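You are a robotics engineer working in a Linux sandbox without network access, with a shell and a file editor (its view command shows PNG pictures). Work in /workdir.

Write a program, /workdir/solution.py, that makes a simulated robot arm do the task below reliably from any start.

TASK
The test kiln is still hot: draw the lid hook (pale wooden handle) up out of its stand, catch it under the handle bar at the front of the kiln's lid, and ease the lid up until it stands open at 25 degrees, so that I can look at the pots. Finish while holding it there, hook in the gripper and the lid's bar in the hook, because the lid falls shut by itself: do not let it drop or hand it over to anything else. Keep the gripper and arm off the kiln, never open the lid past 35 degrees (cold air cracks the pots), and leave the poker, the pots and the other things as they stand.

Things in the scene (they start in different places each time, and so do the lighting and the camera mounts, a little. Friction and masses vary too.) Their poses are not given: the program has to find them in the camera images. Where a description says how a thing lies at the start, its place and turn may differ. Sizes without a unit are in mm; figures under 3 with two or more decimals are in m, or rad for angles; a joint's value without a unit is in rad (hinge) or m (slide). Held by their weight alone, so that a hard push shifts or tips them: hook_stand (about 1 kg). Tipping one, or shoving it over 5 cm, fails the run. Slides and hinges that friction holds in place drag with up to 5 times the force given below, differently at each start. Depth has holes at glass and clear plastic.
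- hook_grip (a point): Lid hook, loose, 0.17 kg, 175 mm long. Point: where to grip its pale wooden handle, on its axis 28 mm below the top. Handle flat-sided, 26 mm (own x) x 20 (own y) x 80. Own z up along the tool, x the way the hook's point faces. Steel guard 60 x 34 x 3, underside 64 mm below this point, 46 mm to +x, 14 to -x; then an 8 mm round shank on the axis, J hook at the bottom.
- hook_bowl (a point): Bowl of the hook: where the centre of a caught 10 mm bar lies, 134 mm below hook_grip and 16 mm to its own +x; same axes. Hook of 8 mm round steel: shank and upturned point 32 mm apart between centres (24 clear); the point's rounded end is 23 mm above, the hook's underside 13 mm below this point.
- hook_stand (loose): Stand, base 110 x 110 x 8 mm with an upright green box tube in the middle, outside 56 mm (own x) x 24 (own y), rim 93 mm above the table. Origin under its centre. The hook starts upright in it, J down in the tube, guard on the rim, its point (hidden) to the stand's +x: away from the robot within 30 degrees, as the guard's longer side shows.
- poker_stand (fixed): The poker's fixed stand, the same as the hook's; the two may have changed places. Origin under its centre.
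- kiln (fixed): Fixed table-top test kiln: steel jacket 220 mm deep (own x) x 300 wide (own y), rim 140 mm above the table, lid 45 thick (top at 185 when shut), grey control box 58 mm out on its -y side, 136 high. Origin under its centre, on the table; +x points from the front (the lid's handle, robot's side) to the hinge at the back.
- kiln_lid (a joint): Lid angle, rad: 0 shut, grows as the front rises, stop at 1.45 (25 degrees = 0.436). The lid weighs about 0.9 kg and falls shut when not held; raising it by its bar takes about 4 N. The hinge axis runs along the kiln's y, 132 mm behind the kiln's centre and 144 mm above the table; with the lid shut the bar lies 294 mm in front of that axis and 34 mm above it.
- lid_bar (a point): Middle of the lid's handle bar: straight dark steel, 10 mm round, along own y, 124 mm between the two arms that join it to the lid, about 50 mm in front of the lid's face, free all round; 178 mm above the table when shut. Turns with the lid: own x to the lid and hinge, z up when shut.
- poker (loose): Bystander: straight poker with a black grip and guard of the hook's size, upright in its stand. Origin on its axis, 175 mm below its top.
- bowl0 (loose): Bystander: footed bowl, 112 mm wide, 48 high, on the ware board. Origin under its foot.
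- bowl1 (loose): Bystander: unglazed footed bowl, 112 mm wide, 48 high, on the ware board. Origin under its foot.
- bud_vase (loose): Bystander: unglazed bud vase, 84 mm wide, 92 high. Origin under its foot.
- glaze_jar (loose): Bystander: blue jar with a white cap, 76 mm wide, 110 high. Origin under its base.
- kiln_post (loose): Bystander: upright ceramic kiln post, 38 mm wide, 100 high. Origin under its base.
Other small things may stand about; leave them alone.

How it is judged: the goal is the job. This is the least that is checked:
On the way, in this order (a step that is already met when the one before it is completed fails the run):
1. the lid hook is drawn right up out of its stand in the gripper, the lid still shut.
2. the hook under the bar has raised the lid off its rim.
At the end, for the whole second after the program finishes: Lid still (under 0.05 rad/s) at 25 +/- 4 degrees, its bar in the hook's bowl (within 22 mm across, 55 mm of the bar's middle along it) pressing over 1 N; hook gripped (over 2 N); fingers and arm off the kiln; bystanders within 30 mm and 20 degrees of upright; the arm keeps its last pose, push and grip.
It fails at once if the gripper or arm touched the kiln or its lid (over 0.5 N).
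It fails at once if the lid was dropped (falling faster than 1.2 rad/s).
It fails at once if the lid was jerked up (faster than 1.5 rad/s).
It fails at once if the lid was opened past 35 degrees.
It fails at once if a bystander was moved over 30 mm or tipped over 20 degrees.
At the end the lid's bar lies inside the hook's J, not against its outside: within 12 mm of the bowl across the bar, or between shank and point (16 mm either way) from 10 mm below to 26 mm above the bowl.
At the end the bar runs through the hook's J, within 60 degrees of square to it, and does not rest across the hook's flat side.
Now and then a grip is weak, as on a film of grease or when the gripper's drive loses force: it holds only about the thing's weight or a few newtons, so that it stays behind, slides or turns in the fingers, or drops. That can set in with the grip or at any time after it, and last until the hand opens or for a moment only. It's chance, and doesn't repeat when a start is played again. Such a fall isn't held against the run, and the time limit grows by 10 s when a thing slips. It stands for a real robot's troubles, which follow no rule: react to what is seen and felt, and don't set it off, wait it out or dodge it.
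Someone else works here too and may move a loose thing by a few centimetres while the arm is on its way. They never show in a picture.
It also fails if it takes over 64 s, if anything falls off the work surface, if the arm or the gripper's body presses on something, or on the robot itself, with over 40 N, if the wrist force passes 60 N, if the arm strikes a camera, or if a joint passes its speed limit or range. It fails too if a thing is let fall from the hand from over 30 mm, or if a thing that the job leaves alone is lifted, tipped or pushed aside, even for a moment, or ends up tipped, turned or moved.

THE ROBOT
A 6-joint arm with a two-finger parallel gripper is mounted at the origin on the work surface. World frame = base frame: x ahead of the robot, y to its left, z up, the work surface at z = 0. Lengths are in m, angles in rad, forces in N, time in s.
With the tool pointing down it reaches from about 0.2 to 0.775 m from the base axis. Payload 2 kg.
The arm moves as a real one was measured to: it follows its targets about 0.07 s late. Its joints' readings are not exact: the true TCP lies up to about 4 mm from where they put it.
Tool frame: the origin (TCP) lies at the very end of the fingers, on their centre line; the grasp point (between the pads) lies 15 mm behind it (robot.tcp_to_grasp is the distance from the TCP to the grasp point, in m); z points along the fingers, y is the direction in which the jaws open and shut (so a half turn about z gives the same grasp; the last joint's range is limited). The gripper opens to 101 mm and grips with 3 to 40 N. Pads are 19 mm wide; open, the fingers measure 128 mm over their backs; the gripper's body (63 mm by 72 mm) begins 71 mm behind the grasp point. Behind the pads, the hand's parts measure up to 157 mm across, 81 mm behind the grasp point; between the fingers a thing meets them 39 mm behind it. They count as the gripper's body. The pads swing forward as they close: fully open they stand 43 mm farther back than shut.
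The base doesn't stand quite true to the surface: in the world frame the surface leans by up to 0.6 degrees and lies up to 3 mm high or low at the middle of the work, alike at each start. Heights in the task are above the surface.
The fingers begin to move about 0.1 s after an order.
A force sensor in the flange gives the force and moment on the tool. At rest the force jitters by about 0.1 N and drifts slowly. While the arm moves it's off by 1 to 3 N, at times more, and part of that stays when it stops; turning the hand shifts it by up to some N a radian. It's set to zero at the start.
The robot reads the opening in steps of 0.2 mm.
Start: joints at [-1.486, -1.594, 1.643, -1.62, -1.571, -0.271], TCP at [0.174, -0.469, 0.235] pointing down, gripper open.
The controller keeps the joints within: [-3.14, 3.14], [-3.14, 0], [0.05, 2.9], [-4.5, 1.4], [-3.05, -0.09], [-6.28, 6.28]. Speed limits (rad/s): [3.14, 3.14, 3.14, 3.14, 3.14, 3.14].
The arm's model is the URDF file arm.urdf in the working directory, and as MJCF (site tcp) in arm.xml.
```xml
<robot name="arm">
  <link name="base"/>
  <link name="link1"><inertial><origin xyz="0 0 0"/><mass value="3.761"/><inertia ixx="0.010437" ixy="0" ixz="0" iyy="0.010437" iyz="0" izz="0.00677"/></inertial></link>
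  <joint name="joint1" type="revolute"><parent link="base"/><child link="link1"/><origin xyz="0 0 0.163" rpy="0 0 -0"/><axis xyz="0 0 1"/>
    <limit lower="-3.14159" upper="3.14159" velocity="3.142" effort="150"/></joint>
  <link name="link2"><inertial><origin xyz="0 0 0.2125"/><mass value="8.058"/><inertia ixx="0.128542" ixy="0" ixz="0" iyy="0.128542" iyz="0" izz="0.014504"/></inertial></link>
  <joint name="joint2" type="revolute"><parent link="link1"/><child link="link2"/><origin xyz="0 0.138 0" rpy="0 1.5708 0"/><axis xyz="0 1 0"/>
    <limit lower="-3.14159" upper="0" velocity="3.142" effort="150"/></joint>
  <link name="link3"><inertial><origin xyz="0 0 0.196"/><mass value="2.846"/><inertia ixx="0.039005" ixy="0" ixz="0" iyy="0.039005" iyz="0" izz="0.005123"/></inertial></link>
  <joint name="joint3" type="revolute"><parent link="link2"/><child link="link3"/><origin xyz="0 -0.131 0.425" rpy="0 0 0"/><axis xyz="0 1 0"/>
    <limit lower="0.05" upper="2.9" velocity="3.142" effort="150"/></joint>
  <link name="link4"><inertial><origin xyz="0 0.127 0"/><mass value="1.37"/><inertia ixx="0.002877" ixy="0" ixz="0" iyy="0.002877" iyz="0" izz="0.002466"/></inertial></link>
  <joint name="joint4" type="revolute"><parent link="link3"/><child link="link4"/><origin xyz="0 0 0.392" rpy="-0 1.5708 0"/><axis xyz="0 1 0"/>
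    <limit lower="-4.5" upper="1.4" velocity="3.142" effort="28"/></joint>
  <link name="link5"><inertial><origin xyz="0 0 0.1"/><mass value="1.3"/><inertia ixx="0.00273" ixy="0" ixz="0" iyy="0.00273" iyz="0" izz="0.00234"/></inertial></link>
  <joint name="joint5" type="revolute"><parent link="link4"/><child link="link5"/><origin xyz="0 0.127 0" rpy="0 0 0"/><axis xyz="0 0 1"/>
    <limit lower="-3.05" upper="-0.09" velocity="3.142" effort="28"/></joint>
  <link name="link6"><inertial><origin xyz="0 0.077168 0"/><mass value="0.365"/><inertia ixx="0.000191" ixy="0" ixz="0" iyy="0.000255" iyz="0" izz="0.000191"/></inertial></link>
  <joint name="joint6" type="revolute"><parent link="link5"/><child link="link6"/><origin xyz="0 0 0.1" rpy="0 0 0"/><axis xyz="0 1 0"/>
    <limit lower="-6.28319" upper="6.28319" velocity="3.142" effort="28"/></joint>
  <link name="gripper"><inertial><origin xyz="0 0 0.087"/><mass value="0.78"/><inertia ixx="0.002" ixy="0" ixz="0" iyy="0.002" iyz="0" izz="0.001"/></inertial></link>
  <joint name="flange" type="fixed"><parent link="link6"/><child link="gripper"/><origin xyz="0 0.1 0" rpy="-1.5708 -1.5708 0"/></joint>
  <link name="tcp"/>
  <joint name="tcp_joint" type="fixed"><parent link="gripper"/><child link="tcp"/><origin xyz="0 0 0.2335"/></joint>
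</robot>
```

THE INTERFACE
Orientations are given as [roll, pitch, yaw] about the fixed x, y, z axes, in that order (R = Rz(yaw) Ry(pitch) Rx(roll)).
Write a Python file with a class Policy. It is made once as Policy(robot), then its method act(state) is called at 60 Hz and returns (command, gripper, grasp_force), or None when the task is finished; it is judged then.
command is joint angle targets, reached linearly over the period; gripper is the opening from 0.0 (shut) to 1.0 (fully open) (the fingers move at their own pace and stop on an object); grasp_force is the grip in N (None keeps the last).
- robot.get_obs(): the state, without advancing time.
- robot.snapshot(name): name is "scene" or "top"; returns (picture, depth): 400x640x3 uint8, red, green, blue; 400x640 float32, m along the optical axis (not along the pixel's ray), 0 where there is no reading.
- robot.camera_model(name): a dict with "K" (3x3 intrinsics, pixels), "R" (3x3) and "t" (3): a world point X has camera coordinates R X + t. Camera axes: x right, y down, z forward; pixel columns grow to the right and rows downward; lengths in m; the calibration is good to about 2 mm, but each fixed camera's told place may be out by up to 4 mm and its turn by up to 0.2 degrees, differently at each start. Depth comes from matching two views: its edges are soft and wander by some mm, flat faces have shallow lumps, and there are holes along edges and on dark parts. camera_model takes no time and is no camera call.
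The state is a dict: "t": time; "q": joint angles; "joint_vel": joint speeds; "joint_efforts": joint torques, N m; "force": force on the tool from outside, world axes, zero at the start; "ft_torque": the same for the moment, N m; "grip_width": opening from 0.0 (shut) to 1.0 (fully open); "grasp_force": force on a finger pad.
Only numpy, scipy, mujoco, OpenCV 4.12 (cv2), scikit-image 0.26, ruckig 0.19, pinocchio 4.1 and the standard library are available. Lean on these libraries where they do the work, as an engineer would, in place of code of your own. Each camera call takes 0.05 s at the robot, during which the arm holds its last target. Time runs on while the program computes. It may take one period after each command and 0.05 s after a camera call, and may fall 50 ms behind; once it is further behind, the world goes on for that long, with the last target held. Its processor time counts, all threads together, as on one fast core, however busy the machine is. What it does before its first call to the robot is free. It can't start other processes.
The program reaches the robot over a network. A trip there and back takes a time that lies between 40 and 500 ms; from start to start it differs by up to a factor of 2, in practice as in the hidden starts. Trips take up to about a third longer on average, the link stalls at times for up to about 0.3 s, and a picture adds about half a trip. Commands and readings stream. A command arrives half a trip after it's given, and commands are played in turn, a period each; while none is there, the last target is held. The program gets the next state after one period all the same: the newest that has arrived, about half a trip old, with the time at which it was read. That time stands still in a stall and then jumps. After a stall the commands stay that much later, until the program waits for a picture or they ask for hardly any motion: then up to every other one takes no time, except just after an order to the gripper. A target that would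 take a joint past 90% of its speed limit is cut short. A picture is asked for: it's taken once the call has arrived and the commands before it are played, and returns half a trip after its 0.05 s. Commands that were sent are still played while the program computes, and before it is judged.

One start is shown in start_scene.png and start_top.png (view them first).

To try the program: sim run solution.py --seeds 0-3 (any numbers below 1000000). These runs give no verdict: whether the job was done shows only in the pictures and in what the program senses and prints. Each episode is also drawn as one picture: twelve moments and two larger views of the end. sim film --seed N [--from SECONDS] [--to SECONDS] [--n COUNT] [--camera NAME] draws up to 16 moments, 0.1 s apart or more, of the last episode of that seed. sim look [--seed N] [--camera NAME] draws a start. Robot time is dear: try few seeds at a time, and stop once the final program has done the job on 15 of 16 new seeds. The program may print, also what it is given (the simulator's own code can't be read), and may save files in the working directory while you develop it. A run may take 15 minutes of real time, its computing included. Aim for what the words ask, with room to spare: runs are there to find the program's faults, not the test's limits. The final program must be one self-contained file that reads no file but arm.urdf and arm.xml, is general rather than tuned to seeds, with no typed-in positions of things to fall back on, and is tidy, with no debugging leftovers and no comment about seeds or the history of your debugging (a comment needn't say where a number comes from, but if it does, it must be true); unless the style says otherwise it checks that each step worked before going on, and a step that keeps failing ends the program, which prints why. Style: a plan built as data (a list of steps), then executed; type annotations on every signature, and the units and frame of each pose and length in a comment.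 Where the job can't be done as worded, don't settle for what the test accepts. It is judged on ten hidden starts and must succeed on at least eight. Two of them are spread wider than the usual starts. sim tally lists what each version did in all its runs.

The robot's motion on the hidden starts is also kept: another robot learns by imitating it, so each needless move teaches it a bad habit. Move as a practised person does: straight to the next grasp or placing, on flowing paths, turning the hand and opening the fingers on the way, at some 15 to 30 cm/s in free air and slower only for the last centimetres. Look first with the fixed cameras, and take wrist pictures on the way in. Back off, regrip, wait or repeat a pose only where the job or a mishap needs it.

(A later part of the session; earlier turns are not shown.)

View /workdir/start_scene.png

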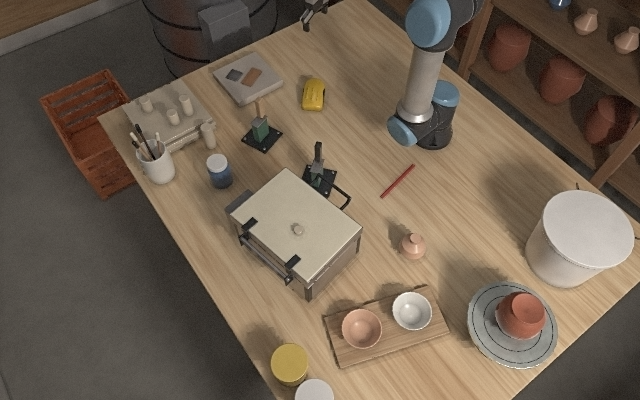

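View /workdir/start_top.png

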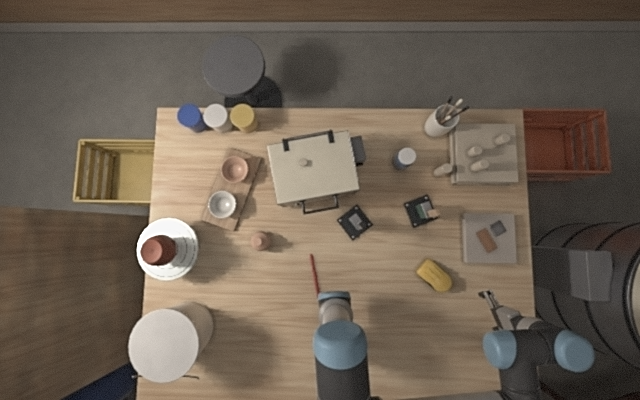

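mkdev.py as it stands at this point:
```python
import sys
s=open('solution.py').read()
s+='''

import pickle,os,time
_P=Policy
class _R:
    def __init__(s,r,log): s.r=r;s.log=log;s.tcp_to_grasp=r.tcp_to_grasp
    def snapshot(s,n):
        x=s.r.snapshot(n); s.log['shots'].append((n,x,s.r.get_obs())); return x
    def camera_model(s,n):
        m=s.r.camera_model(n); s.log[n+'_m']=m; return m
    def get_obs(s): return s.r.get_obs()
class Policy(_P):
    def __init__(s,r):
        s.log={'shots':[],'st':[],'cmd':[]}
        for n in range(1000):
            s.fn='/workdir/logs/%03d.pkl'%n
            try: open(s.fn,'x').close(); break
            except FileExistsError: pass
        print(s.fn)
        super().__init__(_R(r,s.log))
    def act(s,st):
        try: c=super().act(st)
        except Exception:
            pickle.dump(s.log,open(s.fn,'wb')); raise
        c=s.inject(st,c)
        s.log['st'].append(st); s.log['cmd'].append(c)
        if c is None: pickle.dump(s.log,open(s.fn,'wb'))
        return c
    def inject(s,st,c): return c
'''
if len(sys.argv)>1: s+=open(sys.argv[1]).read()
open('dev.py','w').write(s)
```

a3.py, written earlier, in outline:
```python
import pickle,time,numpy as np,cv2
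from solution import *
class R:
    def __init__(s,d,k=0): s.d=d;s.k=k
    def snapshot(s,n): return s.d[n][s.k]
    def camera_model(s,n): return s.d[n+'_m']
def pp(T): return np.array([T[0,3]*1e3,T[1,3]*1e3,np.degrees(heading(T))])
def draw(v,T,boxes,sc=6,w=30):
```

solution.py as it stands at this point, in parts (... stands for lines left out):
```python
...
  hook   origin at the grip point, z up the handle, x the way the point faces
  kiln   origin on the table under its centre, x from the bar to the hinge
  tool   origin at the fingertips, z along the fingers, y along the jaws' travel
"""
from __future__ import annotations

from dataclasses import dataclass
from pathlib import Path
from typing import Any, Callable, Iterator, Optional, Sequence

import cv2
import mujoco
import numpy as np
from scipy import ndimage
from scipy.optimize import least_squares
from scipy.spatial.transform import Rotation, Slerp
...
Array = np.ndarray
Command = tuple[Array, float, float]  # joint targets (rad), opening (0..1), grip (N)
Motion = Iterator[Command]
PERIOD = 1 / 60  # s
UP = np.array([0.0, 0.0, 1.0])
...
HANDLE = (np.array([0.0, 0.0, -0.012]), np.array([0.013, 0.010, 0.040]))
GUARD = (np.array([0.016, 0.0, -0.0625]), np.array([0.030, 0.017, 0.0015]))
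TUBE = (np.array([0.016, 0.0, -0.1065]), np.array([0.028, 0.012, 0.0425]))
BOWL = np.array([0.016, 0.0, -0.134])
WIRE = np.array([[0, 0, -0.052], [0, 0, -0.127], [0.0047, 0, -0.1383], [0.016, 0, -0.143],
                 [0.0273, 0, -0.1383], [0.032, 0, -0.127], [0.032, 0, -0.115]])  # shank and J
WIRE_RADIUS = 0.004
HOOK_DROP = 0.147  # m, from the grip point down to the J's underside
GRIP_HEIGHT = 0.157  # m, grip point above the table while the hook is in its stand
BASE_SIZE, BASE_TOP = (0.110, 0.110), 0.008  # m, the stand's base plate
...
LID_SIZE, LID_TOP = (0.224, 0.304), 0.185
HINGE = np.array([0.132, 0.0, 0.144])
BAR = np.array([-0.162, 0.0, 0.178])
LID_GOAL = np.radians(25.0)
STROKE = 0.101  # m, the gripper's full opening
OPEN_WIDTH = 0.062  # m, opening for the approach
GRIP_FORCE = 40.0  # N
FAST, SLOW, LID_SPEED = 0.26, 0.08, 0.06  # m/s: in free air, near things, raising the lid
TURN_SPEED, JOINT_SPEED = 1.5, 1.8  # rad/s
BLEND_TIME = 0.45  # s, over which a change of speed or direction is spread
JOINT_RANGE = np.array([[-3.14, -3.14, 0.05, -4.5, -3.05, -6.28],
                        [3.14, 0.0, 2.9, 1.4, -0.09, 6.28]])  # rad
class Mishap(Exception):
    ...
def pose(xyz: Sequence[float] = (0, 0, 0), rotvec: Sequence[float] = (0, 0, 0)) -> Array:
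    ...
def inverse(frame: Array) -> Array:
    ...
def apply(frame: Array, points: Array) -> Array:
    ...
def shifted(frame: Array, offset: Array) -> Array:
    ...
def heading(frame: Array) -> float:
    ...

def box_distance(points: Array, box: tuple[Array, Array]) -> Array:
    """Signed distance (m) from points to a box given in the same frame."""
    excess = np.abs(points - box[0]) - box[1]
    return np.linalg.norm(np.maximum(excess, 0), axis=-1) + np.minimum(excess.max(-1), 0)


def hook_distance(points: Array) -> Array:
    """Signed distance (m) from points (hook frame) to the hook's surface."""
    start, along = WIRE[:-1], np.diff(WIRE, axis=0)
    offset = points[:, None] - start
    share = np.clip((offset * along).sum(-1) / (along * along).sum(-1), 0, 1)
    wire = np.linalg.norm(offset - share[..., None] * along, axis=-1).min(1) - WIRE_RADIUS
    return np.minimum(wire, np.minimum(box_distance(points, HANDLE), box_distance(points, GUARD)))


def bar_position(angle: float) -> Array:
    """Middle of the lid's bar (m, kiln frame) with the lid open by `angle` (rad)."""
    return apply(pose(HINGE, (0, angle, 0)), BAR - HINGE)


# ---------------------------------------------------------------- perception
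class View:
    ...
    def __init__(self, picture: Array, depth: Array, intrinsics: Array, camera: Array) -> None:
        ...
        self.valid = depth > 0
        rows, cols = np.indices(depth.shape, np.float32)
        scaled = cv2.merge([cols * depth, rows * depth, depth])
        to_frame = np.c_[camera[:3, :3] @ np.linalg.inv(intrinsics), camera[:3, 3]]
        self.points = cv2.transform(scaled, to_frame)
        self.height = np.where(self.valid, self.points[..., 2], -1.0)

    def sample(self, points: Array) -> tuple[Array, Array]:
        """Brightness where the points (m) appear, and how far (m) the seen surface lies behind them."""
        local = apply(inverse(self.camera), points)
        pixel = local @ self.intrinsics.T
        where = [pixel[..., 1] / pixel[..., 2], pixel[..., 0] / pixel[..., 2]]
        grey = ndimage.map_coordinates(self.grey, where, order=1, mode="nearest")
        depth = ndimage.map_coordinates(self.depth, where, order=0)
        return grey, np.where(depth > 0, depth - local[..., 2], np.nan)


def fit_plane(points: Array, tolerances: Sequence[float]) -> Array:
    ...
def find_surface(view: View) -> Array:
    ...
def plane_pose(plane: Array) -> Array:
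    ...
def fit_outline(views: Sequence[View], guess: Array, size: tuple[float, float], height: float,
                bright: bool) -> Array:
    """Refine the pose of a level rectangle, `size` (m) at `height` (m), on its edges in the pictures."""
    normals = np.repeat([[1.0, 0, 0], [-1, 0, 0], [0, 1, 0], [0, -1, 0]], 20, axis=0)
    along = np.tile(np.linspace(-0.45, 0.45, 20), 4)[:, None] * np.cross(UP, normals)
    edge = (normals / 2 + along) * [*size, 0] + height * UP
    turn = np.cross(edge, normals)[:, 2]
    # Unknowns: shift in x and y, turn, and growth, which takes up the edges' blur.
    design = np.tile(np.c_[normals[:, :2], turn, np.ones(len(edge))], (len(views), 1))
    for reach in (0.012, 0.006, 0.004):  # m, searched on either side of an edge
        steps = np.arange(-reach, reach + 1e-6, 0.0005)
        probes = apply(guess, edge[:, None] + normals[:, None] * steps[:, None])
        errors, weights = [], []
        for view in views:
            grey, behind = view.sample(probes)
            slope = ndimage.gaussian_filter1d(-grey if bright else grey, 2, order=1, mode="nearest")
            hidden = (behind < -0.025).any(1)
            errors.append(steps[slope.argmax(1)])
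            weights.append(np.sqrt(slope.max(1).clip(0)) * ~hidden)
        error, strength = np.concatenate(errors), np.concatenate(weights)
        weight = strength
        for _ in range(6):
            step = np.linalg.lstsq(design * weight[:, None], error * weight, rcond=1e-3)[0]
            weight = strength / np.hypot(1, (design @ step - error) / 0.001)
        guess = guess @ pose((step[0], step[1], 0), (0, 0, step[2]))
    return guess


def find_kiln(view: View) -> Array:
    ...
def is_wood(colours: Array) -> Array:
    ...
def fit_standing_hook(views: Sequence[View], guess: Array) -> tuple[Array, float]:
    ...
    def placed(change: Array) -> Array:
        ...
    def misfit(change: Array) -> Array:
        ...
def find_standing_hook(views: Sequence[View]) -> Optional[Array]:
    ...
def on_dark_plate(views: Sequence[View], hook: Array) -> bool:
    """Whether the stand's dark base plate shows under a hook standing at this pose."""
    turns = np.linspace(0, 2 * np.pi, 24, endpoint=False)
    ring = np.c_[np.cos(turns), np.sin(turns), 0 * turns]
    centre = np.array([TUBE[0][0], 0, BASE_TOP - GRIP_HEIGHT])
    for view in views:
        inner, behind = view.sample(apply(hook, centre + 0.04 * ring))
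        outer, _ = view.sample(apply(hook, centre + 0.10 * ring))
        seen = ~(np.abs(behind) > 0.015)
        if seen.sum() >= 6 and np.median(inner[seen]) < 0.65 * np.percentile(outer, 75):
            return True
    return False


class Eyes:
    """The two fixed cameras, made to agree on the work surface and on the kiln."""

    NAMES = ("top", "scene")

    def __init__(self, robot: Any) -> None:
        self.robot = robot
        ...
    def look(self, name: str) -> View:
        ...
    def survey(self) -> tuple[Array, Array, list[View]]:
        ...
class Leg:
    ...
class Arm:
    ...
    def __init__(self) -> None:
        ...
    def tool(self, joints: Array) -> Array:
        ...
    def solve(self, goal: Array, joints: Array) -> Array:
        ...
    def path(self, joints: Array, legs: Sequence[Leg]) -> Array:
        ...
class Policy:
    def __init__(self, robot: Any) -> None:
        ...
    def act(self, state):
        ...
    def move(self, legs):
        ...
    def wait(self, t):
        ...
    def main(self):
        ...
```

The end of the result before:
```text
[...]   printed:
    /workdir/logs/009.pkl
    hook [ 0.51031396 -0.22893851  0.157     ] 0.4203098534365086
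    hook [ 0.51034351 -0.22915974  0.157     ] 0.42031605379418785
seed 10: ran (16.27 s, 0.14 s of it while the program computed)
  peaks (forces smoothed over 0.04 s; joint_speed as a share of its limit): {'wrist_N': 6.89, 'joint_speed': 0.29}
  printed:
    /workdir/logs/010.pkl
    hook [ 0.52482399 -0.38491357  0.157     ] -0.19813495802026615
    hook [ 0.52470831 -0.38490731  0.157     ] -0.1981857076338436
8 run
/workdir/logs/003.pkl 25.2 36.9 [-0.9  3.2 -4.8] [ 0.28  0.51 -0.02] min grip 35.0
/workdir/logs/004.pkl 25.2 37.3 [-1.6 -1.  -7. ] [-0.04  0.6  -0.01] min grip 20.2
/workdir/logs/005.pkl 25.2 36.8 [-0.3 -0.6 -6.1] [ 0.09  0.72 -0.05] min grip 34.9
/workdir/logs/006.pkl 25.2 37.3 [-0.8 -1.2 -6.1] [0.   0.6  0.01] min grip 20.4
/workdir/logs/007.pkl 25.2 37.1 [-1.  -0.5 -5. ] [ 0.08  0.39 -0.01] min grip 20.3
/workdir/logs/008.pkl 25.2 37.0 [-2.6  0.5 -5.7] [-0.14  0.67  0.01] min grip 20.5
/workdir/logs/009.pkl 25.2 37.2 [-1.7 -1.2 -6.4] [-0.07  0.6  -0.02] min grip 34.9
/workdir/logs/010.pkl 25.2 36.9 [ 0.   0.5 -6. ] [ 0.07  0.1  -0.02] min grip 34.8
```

```bash
cd /workdir; cat > inj1.py <<'E'

class Policy(Policy):
    mode=None; hit=False
    def inject(s,st,c):
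        if c is None or not hasattr(s,'kiln'): return c
        if s.mode is None: s.mode=int(s.fn[-7:-4])%6; print('mode',s.mode)
        p=apply(inverse(s.kiln),s.arm.tool(c[0])[:3,3]); held=st['grip_width']<.27
        at=abs(p[1])<.005 and p[0]>-.185
        trig=[held and p[2]>.34 and p[1]>-.2, held and at and p[2]>.305, held and at and p[2]>.36, held and at and p[2]>.41, held and p[2]>.27, held][s.mode]
        if trig and not s.hit:
            s.hit=True
            if s.mode!=5: s.run=s.after()
        if s.hit: return (c[0],0.0,3.0) if s.mode==5 else (c[0],.28,3.0)
        return c
    def after(s):
        yield from s.wait(1.2)
        T=s.arm.tool(s.q); T2=T.copy(); T2[:3,3]=[.25,-.35,.42]
        yield from s.move([Leg(shifted(T,.05*UP),FAST),Leg(T2,.4)])
        for n in Eyes.NAMES: s.eyes.look(n)
E
python3 mkdev.py inj1.py; sim run dev.py --seeds 11-16 | grep -v -e drawn -e hook;  python3 - <<'E'
import pickle,cv2,numpy as np
rows=[]
for f in range(11,17):
    L=pickle.load(open(f'/workdir/logs/{f:03d}.pkl','rb'))
    if not L: continue
    r=[]
    for n,(im,d),st in L['shots'][-2:]:
        r.append(cv2.resize((im[120:320,240:460] if n=='top' else im[70:270,220:440])[:,:,::-1],None,fx=2.2,fy=2.2,interpolation=cv2.INTER_CUBIC))
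    rows.append(np.hstack(r))
while len(rows)<6: rows.append(rows[0]*0)
cv2.imwrite('/workdir/pics/z.png',np.vstack([np.hstack(rows[i:i+2]) for i in (0,2,4)]))
E
```

View /workdir/pics/z.png

```text
seed 11: ran (16.24 s, 0.06 s of it while the program computed)
  peaks (forces smoothed over 0.04 s; joint_speed as a share of its limit): {'wrist_N': 7.18, 'joint_speed': 0.36}
  printed:
    /workdir/logs/014.pkl
    mode 2
seed 12: ran (15.56 s, 0.22 s of it while the program computed)
  peaks (forces smoothed over 0.04 s; joint_speed as a share of its limit): {'wrist_N': 6.47, 'joint_speed': 0.35}
  printed:
    /workdir/logs/011.pkl
    mode 5
seed 13: ran (11.32 s, 0.16 s of it while the program computed)
  peaks (forces smoothed over 0.04 s; joint_speed as a share of its limit): {'wrist_N': 4.39, 'joint_speed': 0.43}
  printed:
    /workdir/logs/012.pkl
    mode 0
seed 14: ran (14.91 s, 0.06 s of it while the program computed)
  peaks (forces smoothed over 0.04 s; joint_speed as a share of its limit): {'wrist_N': 6.18, 'joint_speed': 0.34}
  printed:
    /workdir/logs/013.pkl
    mode 1
seed 15: ran (17.51 s, 0.22 s of it while the program computed)
  peaks (forces smoothed over 0.04 s; joint_speed as a share of its limit): {'wrist_N': 6.27, 'joint_speed': 0.36}
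  printed:
    /workdir/logs/015.pkl
    mode 3
seed 16: ran (10.68 s, 0.23 s of it while the program computed)
  peaks (forces smoothed over 0.04 s; joint_speed as a share of its limit): {'wrist_N': 4.62, 'joint_speed': 0.28}
  printed:
    /workdir/logs/016.pkl
    mode 4
6 run
```

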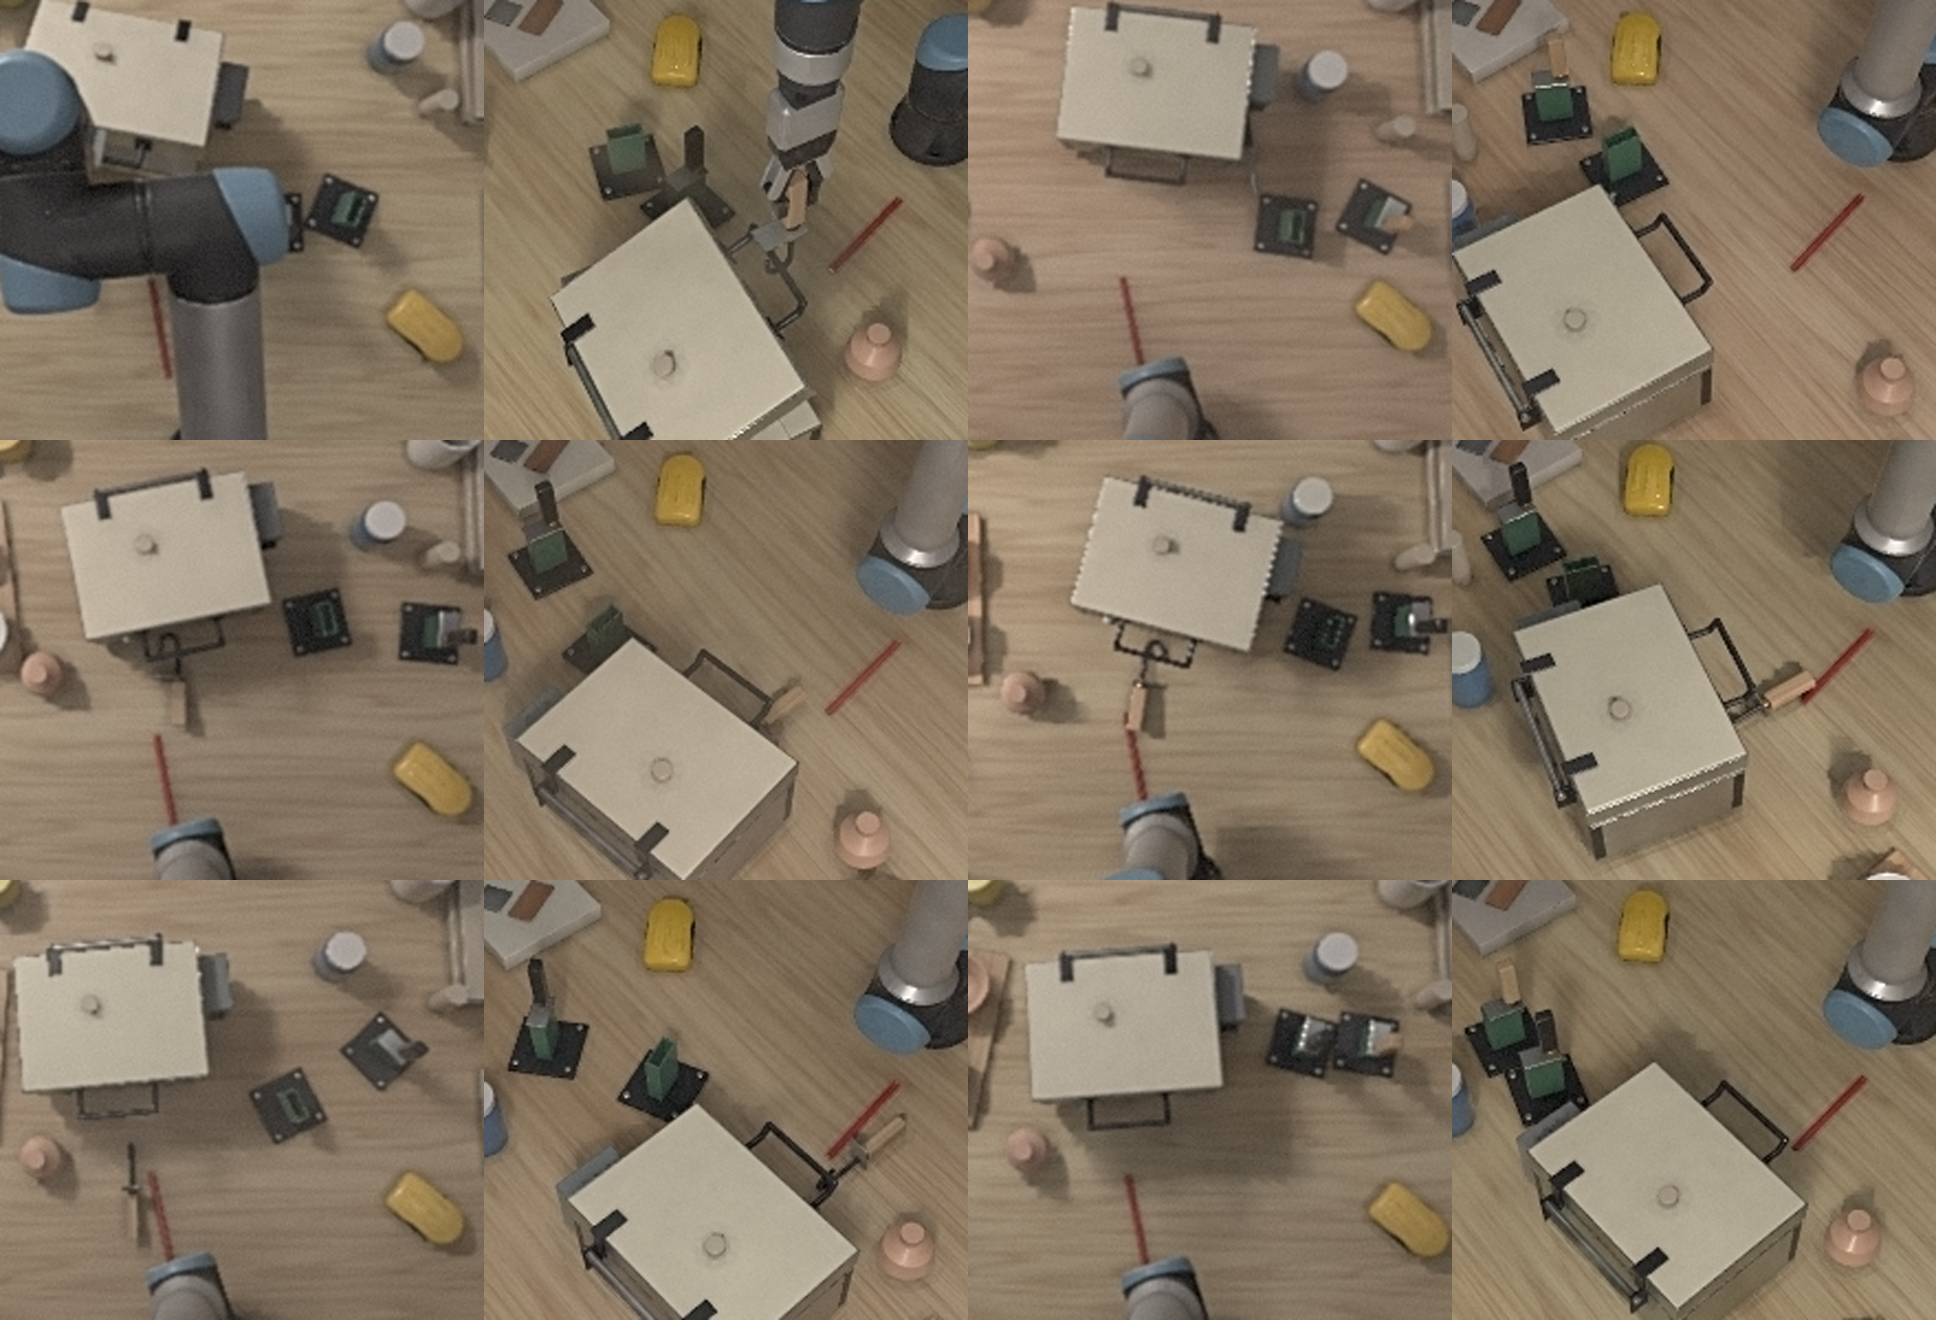

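```bash
cd /workdir; cat > lib.py <<'E'
import pickle,glob,time,numpy as np,cv2
import solution as S
from solution import *
from a3 import draw,pp
np.set_printoptions(precision=2,suppress=True,linewidth=200)
class LR:
    def __init__(s,L): s.L=L;s.i=0
    def snapshot(s,n):
        assert s.L['shots'][s.i][0]==n; s.i+=1; return s.L['shots'][s.i-1][1]
    def camera_model(s,n): return s.L[n+'_m']
def load(f):
    L=pickle.load(open(f'logs/{f:03d}.pkl','rb'));e=Eyes(LR(L));tb,kiln,v=e.survey();A=Arm();A.base=inverse(tb)
    V=[(n,View(*x,e.intrinsics[n],e.cameras[n]),st) for n,x,st in L['shots']]
    return L,kiln,A,V
E
cat > a4.py <<'E'
from lib import *
for f in range(17):
    L,kiln,A,V=load(f); views=[v for _,v,_ in V[:2]]
    out=[]
    v=views[0]
    n,lab,st,_=cv2.connectedComponentsWithStats(((v.height>.13)&(v.height<.2)).astype(np.uint8))
    for l in range(1,n):
        if not 10<st[l,4]<250: continue
        top=np.median(v.points[lab==l],0)[:2]
        g=pose((*top,GRIP_HEIGHT),(0,0,np.arctan2(top[1],top[0])))
        if not on_dark_plate(views,g): continue
        h,sc=fit_standing_hook(views,g)
        r=[]
        for w in views:
            m=(w.height>.115)&(w.height<.2); P=w.points[m]; k=np.hypot(*(P[:,:2]-h[:2,3]).T)<.02
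            c=np.median(w.picture[m][k],0); r+=[*c,c[0]/np.median(w.picture[np.abs(w.height)<.005][:,0])]
        print(f,top,round(sc,2),np.array(r))
E
python3 a4.py
```

```text
0 [ 0.5  -0.43] 0.84 [144.   122.   101.     1.07 134.   111.    83.     0.99]
0 [0.42 0.02] 0.17 [ nan  nan  nan  nan 136. 129. 111.   1.]
0 [ 0.37 -0.29] 0.9 [59.   55.   50.    0.44 43.5  39.   31.    0.32]
0 [-0.06  0.52] 0.35 [115.5  110.    99.     0.86 133.   133.   121.     0.98]
1 [ 0.51 -0.23] 0.78 [139.5  118.   100.5    1.03 149.   122.    92.     0.98]
1 [ 0.43 -0.06] 0.88 [50.5  47.5  46.    0.37 55.   50.   43.    0.36]
1 [-0.06  0.52] 0.33 [163.   154.   146.     1.21 171.   167.   159.     1.12]
2 [ 0.43 -0.07] 0.84 [74.   73.   71.    0.54 67.   59.   47.    0.44]
2 [ 0.32 -0.35] 0.88 [139.   118.   100.     1.02 138.   112.    88.     0.9 ]
3 [ 0.52 -0.38] 0.9 [143.   124.   107.     1.07 157.   131.   103.     1.04]
3 [ 0.43 -0.08] 0.93 [65.   62.   60.5   0.49 62.   55.   43.5   0.41]
3 [-0.09  0.55] 0.39 [154.5  142.5  129.     1.15 190.   182.   169.     1.26]
4 [ 0.39 -0.15] 0.77 [76.   72.   70.    0.58 60.   52.   44.    0.39]
4 [ 0.35 -0.3 ] 0.9 [154.   131.   112.     1.17 168.5  139.   108.5    1.09]
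5 [0.63 0.03] 0.19 [66.   64.   64.    0.49 62.   60.5  58.    0.43]
5 [ 0.49 -0.21] 0.92 [146.   128.   110.     1.07 147.   122.5   95.     1.02]
5 [ 0.49 -0.33] 0.85 [58.   52.5  49.5   0.43 37.   33.5  28.    0.26]
5 [0.45 0.18] 0.37 [113.5  104.    92.5    0.83 179.5  171.5  153.5    1.25]
5 [0.45 0.23] 0.4 [166.   156.   142.     1.22 181.   173.   153.     1.26]
5 [0.12 0.66] 0.59 [184.   174.   165.     1.35 161.   155.   148.     1.12]
5 [-0.04  0.51] 0.44 [152.   143.   136.     1.12 164.5  160.5  155.     1.14]
5 [-0.09  0.55] 0.4 [158.   147.   138.     1.16 161.5  158.   151.5    1.12]
6 [ 0.5 -0.1] 0.88 [169.   147.   130.     1.17 163.   132.   104.     1.09]
6 [ 0.36 -0.42] 0.87 [61.   52.5  45.5   0.42 50.   41.   33.    0.34]
7 [ 0.42 -0.06] 0.85 [72.   69.   67.    0.51 62.   51.   42.    0.39]
7 [ 0.41 -0.22] 0.89 [152.   129.   111.     1.08 151.   123.    95.5    0.96]
8 [ 0.46 -0.13] 0.84 [164.   141.   124.     1.19 178.   147.   117.     1.16]
8 [ 0.31 -0.36] 0.88 [61.   56.   50.    0.44 62.   55.   46.    0.4 ]
8 [-0.08  0.53] 0.21 [202.   192.   178.     1.46 206.5  197.5  181.     1.34]
9 [ 0.51 -0.22] 0.82 [134.   113.    96.     0.99 130.   105.    81.     0.88]
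9 [ 0.34 -0.26] 0.81 [58.   56.   52.    0.43 48.   42.   33.    0.32]
9 [-0.07  0.53] 0.21 [148.5  141.   132.5    1.09 151.   143.   136.     1.02]
9 [-0.09  0.57] 0.36 [136.   125.   112.5    1.   149.5  142.5  136.     1.01]
9 [-0.1   0.59] 0.4 [142.   132.   120.     1.04 147.   140.   134.     0.99]
10 [ 0.52 -0.38] 0.87 [136.5  114.    94.     1.02 147.   120.    91.5    0.97]
10 [ 0.43 -0.23] 0.85 [66.   62.   58.    0.49 66.5  57.   46.5   0.44]
10 [-0.09  0.55] 0.47 [180.   171.   162.     1.34 198.   190.   179.     1.3 ]
11 [0.47 0.19] 0.2 [55.   48.   40.    0.43   nan   nan   nan   nan]
11 [ 0.44 -0.24] 0.89 [124.   107.5   93.     0.97 127.   106.    83.     0.93]
11 [ 0.41 -0.12] 0.89 [53.   51.   49.    0.41 49.   44.   35.    0.36]
11 [-0.08  0.53] 0.33 [140.   134.   128.     1.09 144.   139.   130.5    1.06]
12 [0.5  0.07] 0.19 [71.5  60.   51.    0.51   nan   nan   nan   nan]
12 [ 0.42 -0.35] 0.87 [134.   114.    96.     0.96 137.   111.    84.     0.94]
12 [ 0.4  -0.19] 0.87 [72.   67.   62.    0.52 51.   44.   37.    0.35]
12 [-0.08  0.53] 0.25 [164.   156.   150.     1.18 154.   149.   143.     1.06]
13 [ 0.52 -0.19] 0.86 [138.   119.5  105.     1.06 135.   112.    87.     0.95]
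13 [ 0.5  -0.39] 0.9 [59.   53.   46.    0.45 54.   48.   40.    0.38]
13 [0.47 0.08] 0.17 [59.   51.   44.    0.45 61.5  51.5  39.    0.43]
14 [ 0.47 -0.41] 0.91 [55.   50.   45.    0.4  39.   36.   31.    0.27]
14 [ 0.46 -0.25] 0.87 [164.   142.   122.     1.21 156.   129.   101.     1.08]
14 [-0.09  0.54] 0.45 [156.   146.   132.     1.15 175.   168.   153.     1.21]
15 [ 0.52 -0.34] 0.88 [67.   60.   53.    0.52 47.   42.   35.    0.35]
15 [ 0.43 -0.16] 0.86 [129.5  113.5   97.     1.01 129.   108.    86.     0.95]
15 [-0.09  0.55] 0.43 [145.   137.   132.     1.13 159.   152.   147.     1.17]
16 [ 0.55 -0.21] 0.91 [58.5  56.   53.    0.46 45.   40.   33.    0.32]
16 [ 0.54 -0.33] 0.84 [131.   113.    93.     1.02 135.5  115.    88.     0.97]
16 [-0.1   0.56] 0.31 [162.   155.5  149.     1.27 159.   155.   148.     1.14]
numpy/_core/fromnumeric.py:3860: RuntimeWarning: Mean of empty slice.
  return _methods._mean(a, axis=axis, dtype=dtype,
numpy/_core/_methods.py:136: RuntimeWarning: invalid value encountered in divide
  ret = um.true_divide(
```

```bash
cd /workdir; python3 - <<'E'
s=open('solution.py').read()
a=s.index('def hook_distance'); b=s.index('def bar_position')
s=s[:a]+'''def steel_distance(points: Array) -> Array:
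    """Signed distance (m) from points (hook frame) to the guard, the shank or the J, taken as a ring."""
    x, y, z = np.moveaxis(points, -1, 0)
    shank = np.hypot(x, z - z.clip(J_CENTRE[2], SHANK_TOP))
    ring = np.abs(np.hypot(x - J_CENTRE[0], z - J_CENTRE[2]) - J_RADIUS)
    return np.minimum(np.hypot(np.minimum(shank, ring), y) - WIRE_RADIUS, box_distance(points, GUARD))


'''+s[b:]
a=s.index('WIRE = np'); b=s.index('HOOK_DROP')
s=s[:a]+'''SHANK_TOP, WIRE_RADIUS = -0.052, 0.004
J_CENTRE, J_RADIUS = np.array([0.016, 0.0, -0.127]), 0.016
WIRE = np.array([[0.0, 0.0, z] for z in np.linspace(-0.070, -0.120, 7)]  # centre line of shank and J
                + [J_CENTRE - J_RADIUS * np.array([np.cos(a), 0.0, np.sin(a)])
                   for a in np.linspace(0.0, 3.8, 10)])
'''+s[b:]
s=s.replace('''    excess = np.abs(points - box[0]) - box[1]
    return np.linalg.norm(np.maximum(excess, 0), axis=-1) + np.minimum(excess.max(-1), 0)
''','''    x, y, z = (np.abs(points[..., i] - box[0][i]) - box[1][i] for i in range(3))
    outside = np.sqrt(x.clip(0) ** 2 + y.clip(0) ** 2 + z.clip(0) ** 2)
    return outside + np.minimum(np.maximum(np.maximum(x, y), z), 0)
''')
s=s.replace('''    def sample(self, points: Array) -> tuple[Array, Array]:
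        """Brightness where the points (m) appear, and how far (m) the seen surface lies behind them."""''','''    @cached_property
    def dark_lines(self) -> Array:
        """How much darker than its surroundings each pixel of a thin line is (0..1)."""
        around = cv2.morphologyEx(self.grey, cv2.MORPH_CLOSE, np.ones((7, 7), np.uint8))
        return cv2.GaussianBlur(1 - self.grey / (around + 1), (0, 0), 0.8)

    def sample(self, image: Array, points: Array) -> tuple[Array, Array]:
        """Values of `image` at the points (m), and how far (m) the seen surface lies behind them."""''')
s=s.replace('grey = ndimage.map_coordinates(self.grey,','values = ndimage.map_coordinates(image,').replace('return grey, np.where','return values, np.where')
s=s.replace('view.sample(probes)','view.sample(view.grey, probes)').replace('view.sample(apply(hook,','view.sample(view.grey, apply(hook,')
s=s.replace('from pathlib','from functools import cached_property\nfrom pathlib')
a=s.index('class Eyes')
s=s[:a]+'''def new_pixels(view: View, before: View) -> Array:
    """Mask of the pixels that show something standing in front of what `before` showed there."""
    nearest = cv2.erode(np.where(before.valid, before.depth, 9.0), np.ones((3, 3), np.uint8))
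    return (view.depth < nearest - 0.004) & (view.height > 0.008) & (nearest < 9.0)


def is_wood(colours: Array) -> Array:
    """Which RGB colours have the hue of the wooden handle."""
    red, green, blue = np.moveaxis(colours.astype(np.float32), -1, 0)
    return (red > 1.25 * blue) & (red > 1.05 * green) & (red < 1.5 * green)


def hook_misfit(hooks: Array, views: Sequence[View], points: Array, wood: Array) -> Array:
    """For each of a stack of hook poses, how badly it explains the depth points (m) and the dark lines."""
    rotations, origins = hooks[:, :3, :3], hooks[:, None, :3, 3]
    local = (points - origins) @ rotations
    handle, steel = np.abs(box_distance(local, HANDLE)), np.abs(steel_distance(local))
    gaps = np.minimum(steel + 0.002 * wood, handle + 0.004 * ~wood)
    misfit = gaps.clip(0, 0.010).mean(1) / 0.010
    for view in views:
        dark, behind = view.sample(view.dark_lines, WIRE @ rotations.transpose(0, 2, 1) + origins)
        misfit -= np.where(behind < -0.02, 0.1, dark).mean(1) / len(views)
    return misfit


def fit_hook(starts: Array, spread: Array, views: Sequence[View], points: Array,
             wood: Array) -> tuple[Array, float]:
    """Best hook pose and its misfit, by a shrinking random search from a stack of start poses.

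    `spread` is the first scatter along (m) and about (rad) the hook's own axes.
    """
    random = np.random.default_rng(0)
    kept = random.permutation(len(points))[:140]
    hooks = starts
    for scale in (1.0, 0.8, 0.6, 0.45, 0.35, 0.25, 0.18, 0.12, 0.0):
        misfit = hook_misfit(hooks, views, points[kept], wood[kept])
        best = hooks[np.argsort(misfit)[:12]]
        noise = random.normal(size=(120, 6)) * spread * scale
        nudges = np.tile(np.eye(4), (len(noise), 1, 1))
        nudges[:, :3, :3] = Rotation.from_rotvec(noise[:, 3:]).as_matrix()
        nudges[:, :3, 3] = noise[:, :3] + GUARD[0] - nudges[:, :3, :3] @ GUARD[0]
        hooks = np.concatenate([best, np.repeat(best, 10, axis=0) @ nudges])
    return best[0], float(misfit.min())


def find_held_hook(views: Sequence[View], before: Sequence[View], tool: Array, expected: Array,
                   swing: float) -> tuple[Array, float]:
    """Pose of the hook in the fingers, slid or swung up to `swing` (rad) from `expected`, and its misfit."""
    points, wood = [], []
    for view, earlier in zip(views, before):
        mask = new_pixels(view, earlier)
        local = apply(inverse(tool), view.points[mask])
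        hanging = ((local[:, 2] > 0.004) & (np.abs(local[:, 1]) < 0.06)
                   & (np.linalg.norm(local, axis=1) < 0.18))
        points.append(view.points[mask][hanging])
        wood.append(is_wood(view.picture[mask][hanging]))
    points, wood = np.vstack(points), np.concatenate(wood)
    if len(points) < 25:
        return expected, 1.0
    jaws = expected[:3, :3].T @ tool[:3, 1]  # hook frame
    starts = [expected @ pose((0, 0, -slide), jaws * turn) for slide in np.arange(-0.01, 0.04, 0.007)
              for turn in np.arange(-swing, swing + 0.01, 0.06)]
    spread = np.r_[0.005 - 0.004 * np.abs(jaws), 0.06 * np.abs(jaws)]
    return fit_hook(np.array(starts), spread, views, points, wood)


def find_fallen_hook(views: Sequence[View], before: Sequence[View]) -> tuple[Optional[Array], float]:
    """Pose of the hook wherever it has come to lie since `before`."""
    masks = [new_pixels(view, earlier) & (view.height < 0.23)
             & (np.hypot(view.points[..., 0], view.points[..., 1]) > 0.17)
             for view, earlier in zip(views, before)]
    masks = [cv2.morphologyEx(m.astype(np.uint8), cv2.MORPH_OPEN, np.ones((2, 2), np.uint8)) > 0 for m in masks]
    points = np.vstack([view.points[mask] for view, mask in zip(views, masks)])
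    wood = np.concatenate([is_wood(view.picture[mask]) for view, mask in zip(views, masks)])
    angles = [(roll, lean, turn) for roll in (0, 90, 180, 270) for lean in (30, 60, 82, 95)
              for turn in range(0, 360, 15)]
    turned = np.tile(np.eye(4), (len(angles), 1, 1))
    turned[:, :3, :3] = Rotation.from_euler("zyz", angles, degrees=True).as_matrix()
    best, best_misfit = None, 0.5
    for centre in blob_centres(views, [m & is_wood(v.picture) for v, m in zip(views, masks)], 30, 400):
        near = np.linalg.norm(points - centre, axis=1) < 0.14
        starts = pose(centre - 0.006 * UP) @ turned @ pose(-HANDLE[0])
        hook, misfit = fit_hook(starts, np.array([0.006, 0.006, 0.008, 0.1, 0.1, 0.2]), views,
                                points[near], wood[near])
        print('  cand',centre,near.sum(),misfit)
        if misfit < best_misfit:
            best, best_misfit = hook, misfit
    return best, best_misfit


def blob_centres(views: Sequence[View], masks: Sequence[Array], least: int, most: int) -> list[Array]:
    """Distinct centres (m), within reach, of the masks' blobs of `least` to `most` pixels."""
    centres: list[Array] = []
    for view, mask in zip(views, masks):
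        count, labels, stats, _ = cv2.connectedComponentsWithStats(mask.astype(np.uint8))
        points, labels = view.points[mask], labels[mask]
        for label in range(1, count):
            if least <= stats[label, cv2.CC_STAT_AREA] <= most:
                centre = np.median(points[labels == label], axis=0)
                distinct = all(np.linalg.norm(centre - other) > 0.03 for other in centres)
                if distinct and 0.17 < np.hypot(centre[0], centre[1]) < 0.8:
                    centres.append(centre)
    return centres


'''+s[a:]
open('solution.py','w').write(s)
E
cat > a5.py <<'E'
from lib import *
ims=[];E=[]
for f in list(range(12))+[13,14,15]:
    L,kiln,A,V=load(f); _,v,st=V[5]; tool=A.tool(st['q'])
    exp=kiln@pose(BAR+[-.04,0,-.04]-BOWL)
    for off in (pose(),pose((0,0,.02),(.15,0,0))):
        t=time.process_time();h,m=find_held_hook([v],[V[1][1]],tool,exp@off,.42);t=time.process_time()-t
        d=inverse(exp)@h;e=np.r_[d[:3,3]*1e3,np.degrees(Rotation.from_matrix(d[:3,:3]).as_rotvec()[0]),(apply(d,BOWL)-BOWL)*1e3];E.append(e)
        print(f,e,round(m,2),round(t,3))
    ims.append(draw(v,h,[HANDLE,GUARD,WIRE],5))
print(np.mean(E,0),np.std(E,0))
for f in (13,14,15):
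    L,kiln,A,V=load(f); vs=[v for _,v,_ in V[-2:]]
    t=time.process_time();h,m=find_fallen_hook(vs,[v for _,v,_ in V[:2]]);print(time.process_time()-t,h,m)
    if h is not None: ims+=[draw(v,h,[HANDLE,GUARD,WIRE],5) for v in vs]
while len(ims)%6: ims.append(ims[0]*0)
cv2.imwrite('pics/z.png',np.vstack([np.hstack(ims[i:i+6]) for i in range(0,len(ims),6)]))
E
OPENBLAS_NUM_THREADS=1 python3 a5.py
```

View /workdir/pics/z.png

```text
0 [ 1.97 -4.68  4.02  0.91  1.97 -2.55  4.03] 0.07 0.027
0 [ 2.14 -2.21  4.82 -0.02  2.14 -2.25  4.82] 0.07 0.023
1 [ 0.09 -6.46  0.39  1.35  0.09 -3.31  0.43] -0.02 0.026
1 [ 0.48 -6.5   0.31  1.45  0.48 -3.11  0.35] -0.02 0.023
2 [ 1.79 -3.47 -0.33  0.49  1.79 -2.31 -0.33] 0.01 0.024
2 [ 2.06 -3.47 -0.2   0.61  2.06 -2.03 -0.19] 0.01 0.023
3 [ 0.99 -0.37 -0.22 -0.53  0.99 -1.6  -0.22] 0.12 0.034
3 [ 1.11  0.04 -0.26 -0.68  1.11 -1.55 -0.25] 0.12 0.032
4 [ 1.84  9.94 -3.48 -6.09  1.84 -4.26 -2.73] -0.04 0.034
4 [ 1.7  10.93 -3.79 -6.7   1.7  -4.7  -2.87] -0.04 0.074
5 [ 3.52  4.74  1.14 -1.96  3.52  0.15  1.22] -0.02 0.036
5 [ 3.99  5.67  0.32 -2.02  3.99  0.94  0.4 ] -0.02 0.034
6 [ 0.99 -2.9  -0.74  1.17  0.99 -0.17 -0.72] 0.06 0.05
6 [ 1.26 -2.07 -0.82  0.37  1.27 -1.21 -0.81] 0.06 0.043
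7 [-1.75 -2.29 -2.73 -0.68 -1.75 -3.87 -2.72] -0.0 0.026
7 [-1.91 -2.18 -2.74 -0.85 -1.91 -4.17 -2.73] -0.0 0.023
8 [ 2.86 -2.55  0.86 -0.8   2.86 -4.42  0.87] 0.09 0.027
8 [ 1.71 -2.97 -0.02 -0.5   1.71 -4.14 -0.02] 0.09 0.024
9 [ 0.33 -3.24 -0.69  0.24  0.33 -2.68 -0.68] -0.01 0.037
9 [ 0.21 -4.08 -0.77  0.57  0.21 -2.75 -0.76] -0.0 0.036
10 [ 0.28 -1.17  4.5   0.26  0.28 -0.56  4.5 ] 0.09 0.038
10 [ 0.21 -1.35  4.34  0.16  0.21 -0.97  4.34] 0.09 0.035
11 [ 1.63 -3.28 -0.75  1.91  1.63  1.2  -0.67] 0.01 0.035
11 [ 0.45 -3.07 -0.9   1.63  0.45  0.74 -0.84] 0.01 0.037
13 [ 1.93  1.05  0.7  -1.62  1.93 -2.75  0.75] 0.21 0.036
13 [ 1.46 -1.04  1.44 -0.47  1.46 -2.15  1.45] 0.21 0.033
14 [-1.04 -4.21  1.25 -0.02 -1.04 -4.26  1.25] -0.05 0.037
14 [-0.98 -4.14  1.22 -0.2  -0.98 -4.6   1.22] -0.06 0.036
15 [-0.62  0.15 -0.04 -1.   -0.62 -2.2  -0.02] -0.04 0.038
15 [-0.47 -0.63  0.22 -0.63 -0.47 -2.1   0.23] -0.04 0.035
[ 0.94 -1.19  0.24 -0.45  0.94 -2.25  0.31] [1.4  4.05 2.08 1.87 1.4  1.68 1.99]
  cand [0.39 0.07 0.03] 423 0.10867814324755254
0.06438579199999994 [[ 0.09 -0.06 -0.99  0.36]
 [ 0.01  1.   -0.06  0.07]
 [ 1.   -0.01  0.09  0.02]
 [ 0.    0.    0.    1.  ]] 0.10867814324755254
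  cand [0.33 0.08 0.03] 414 0.0250836860335375
0.06358395800000016 [[-0.17  0.05  0.98  0.35]
 [-0.21  0.97 -0.09  0.08]
 [-0.96 -0.23 -0.16  0.02]
 [ 0.    0.    0.    1.  ]] 0.0250836860335375
  cand [0.25 0.14 0.03] 448 -0.08565037909972578
  cand [ 0.49 -0.38  0.06] 43 0.3524977676231293
0.08620887199999983 [[ 0.12 -0.   -0.99  0.22]
 [-0.05  1.   -0.01  0.14]
 [ 0.99  0.05  0.12  0.02]
 [ 0.    0.    0.    1.  ]] -0.08565037909972578
```

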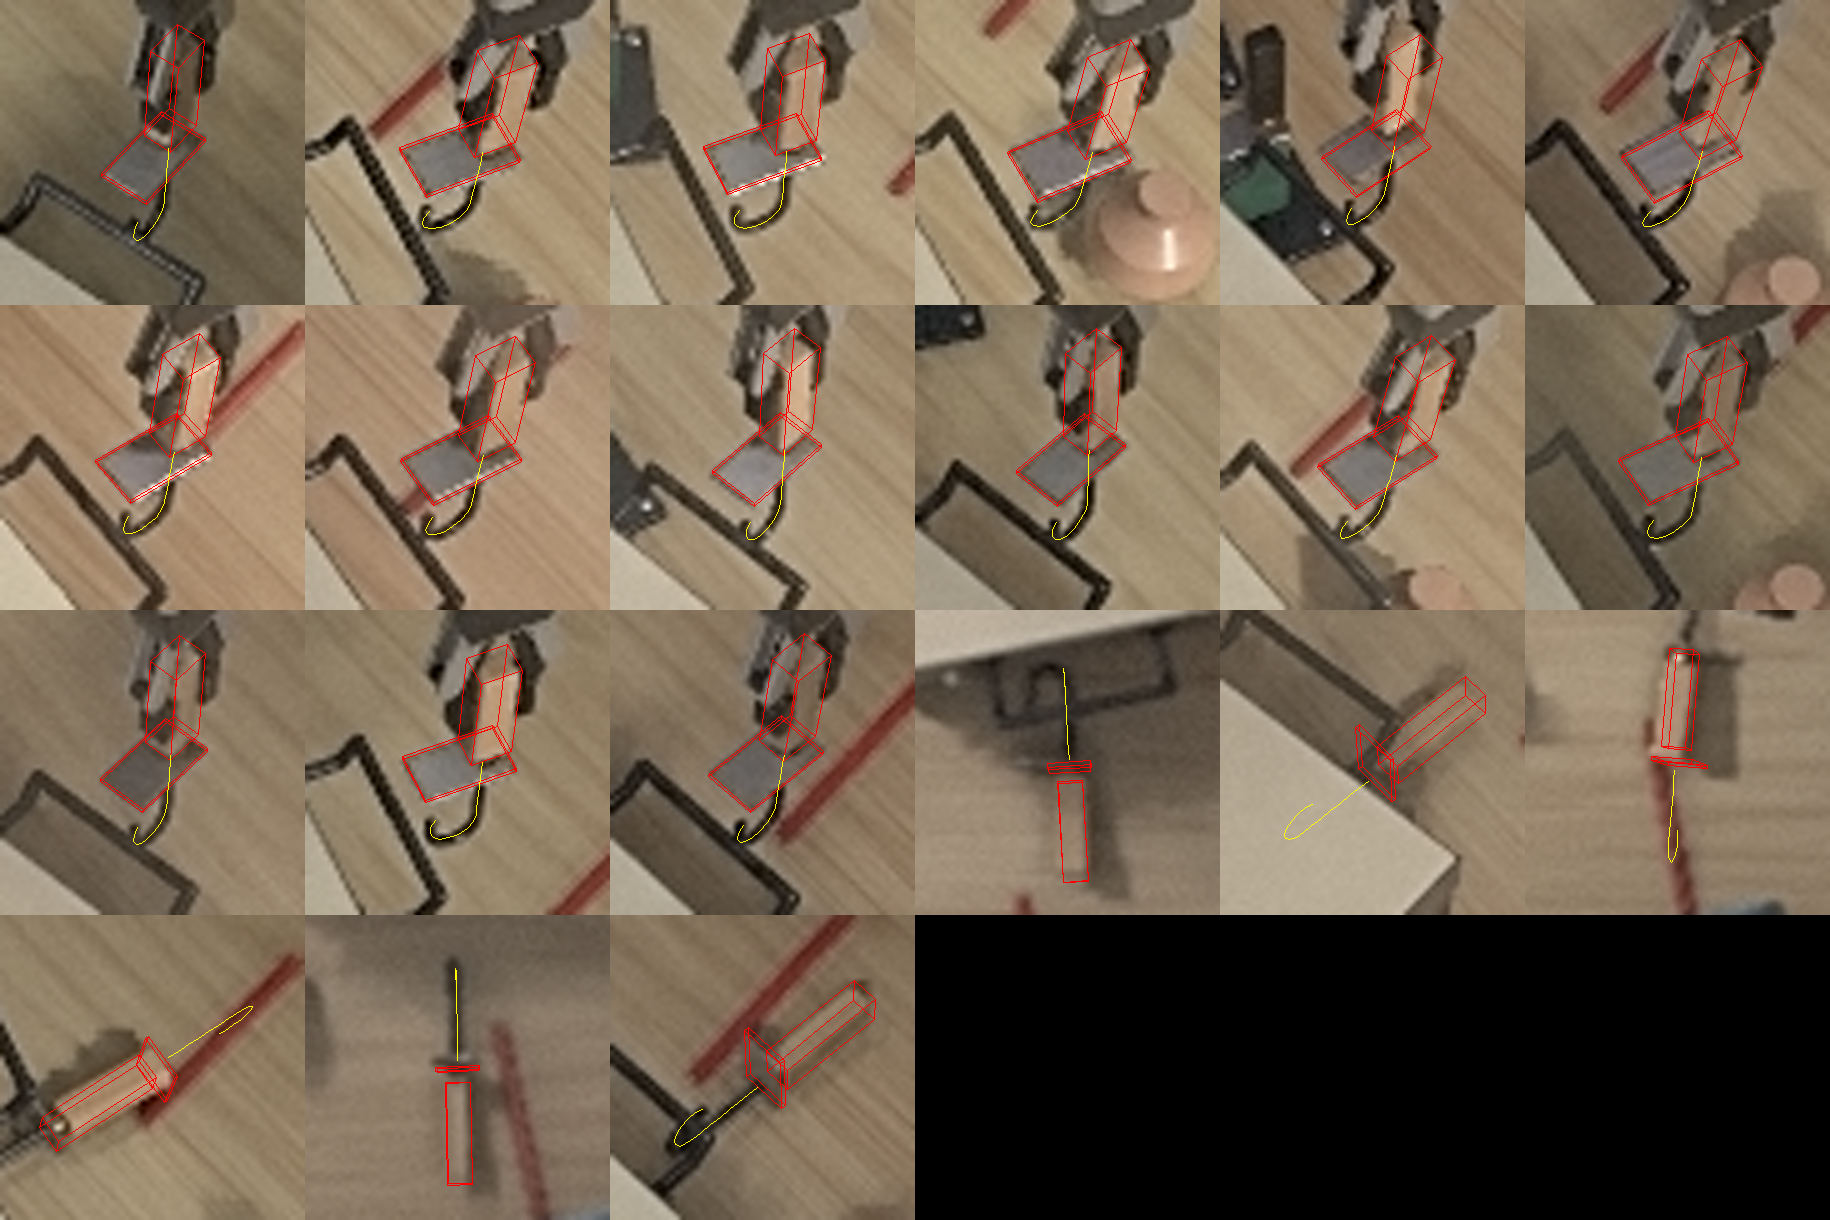

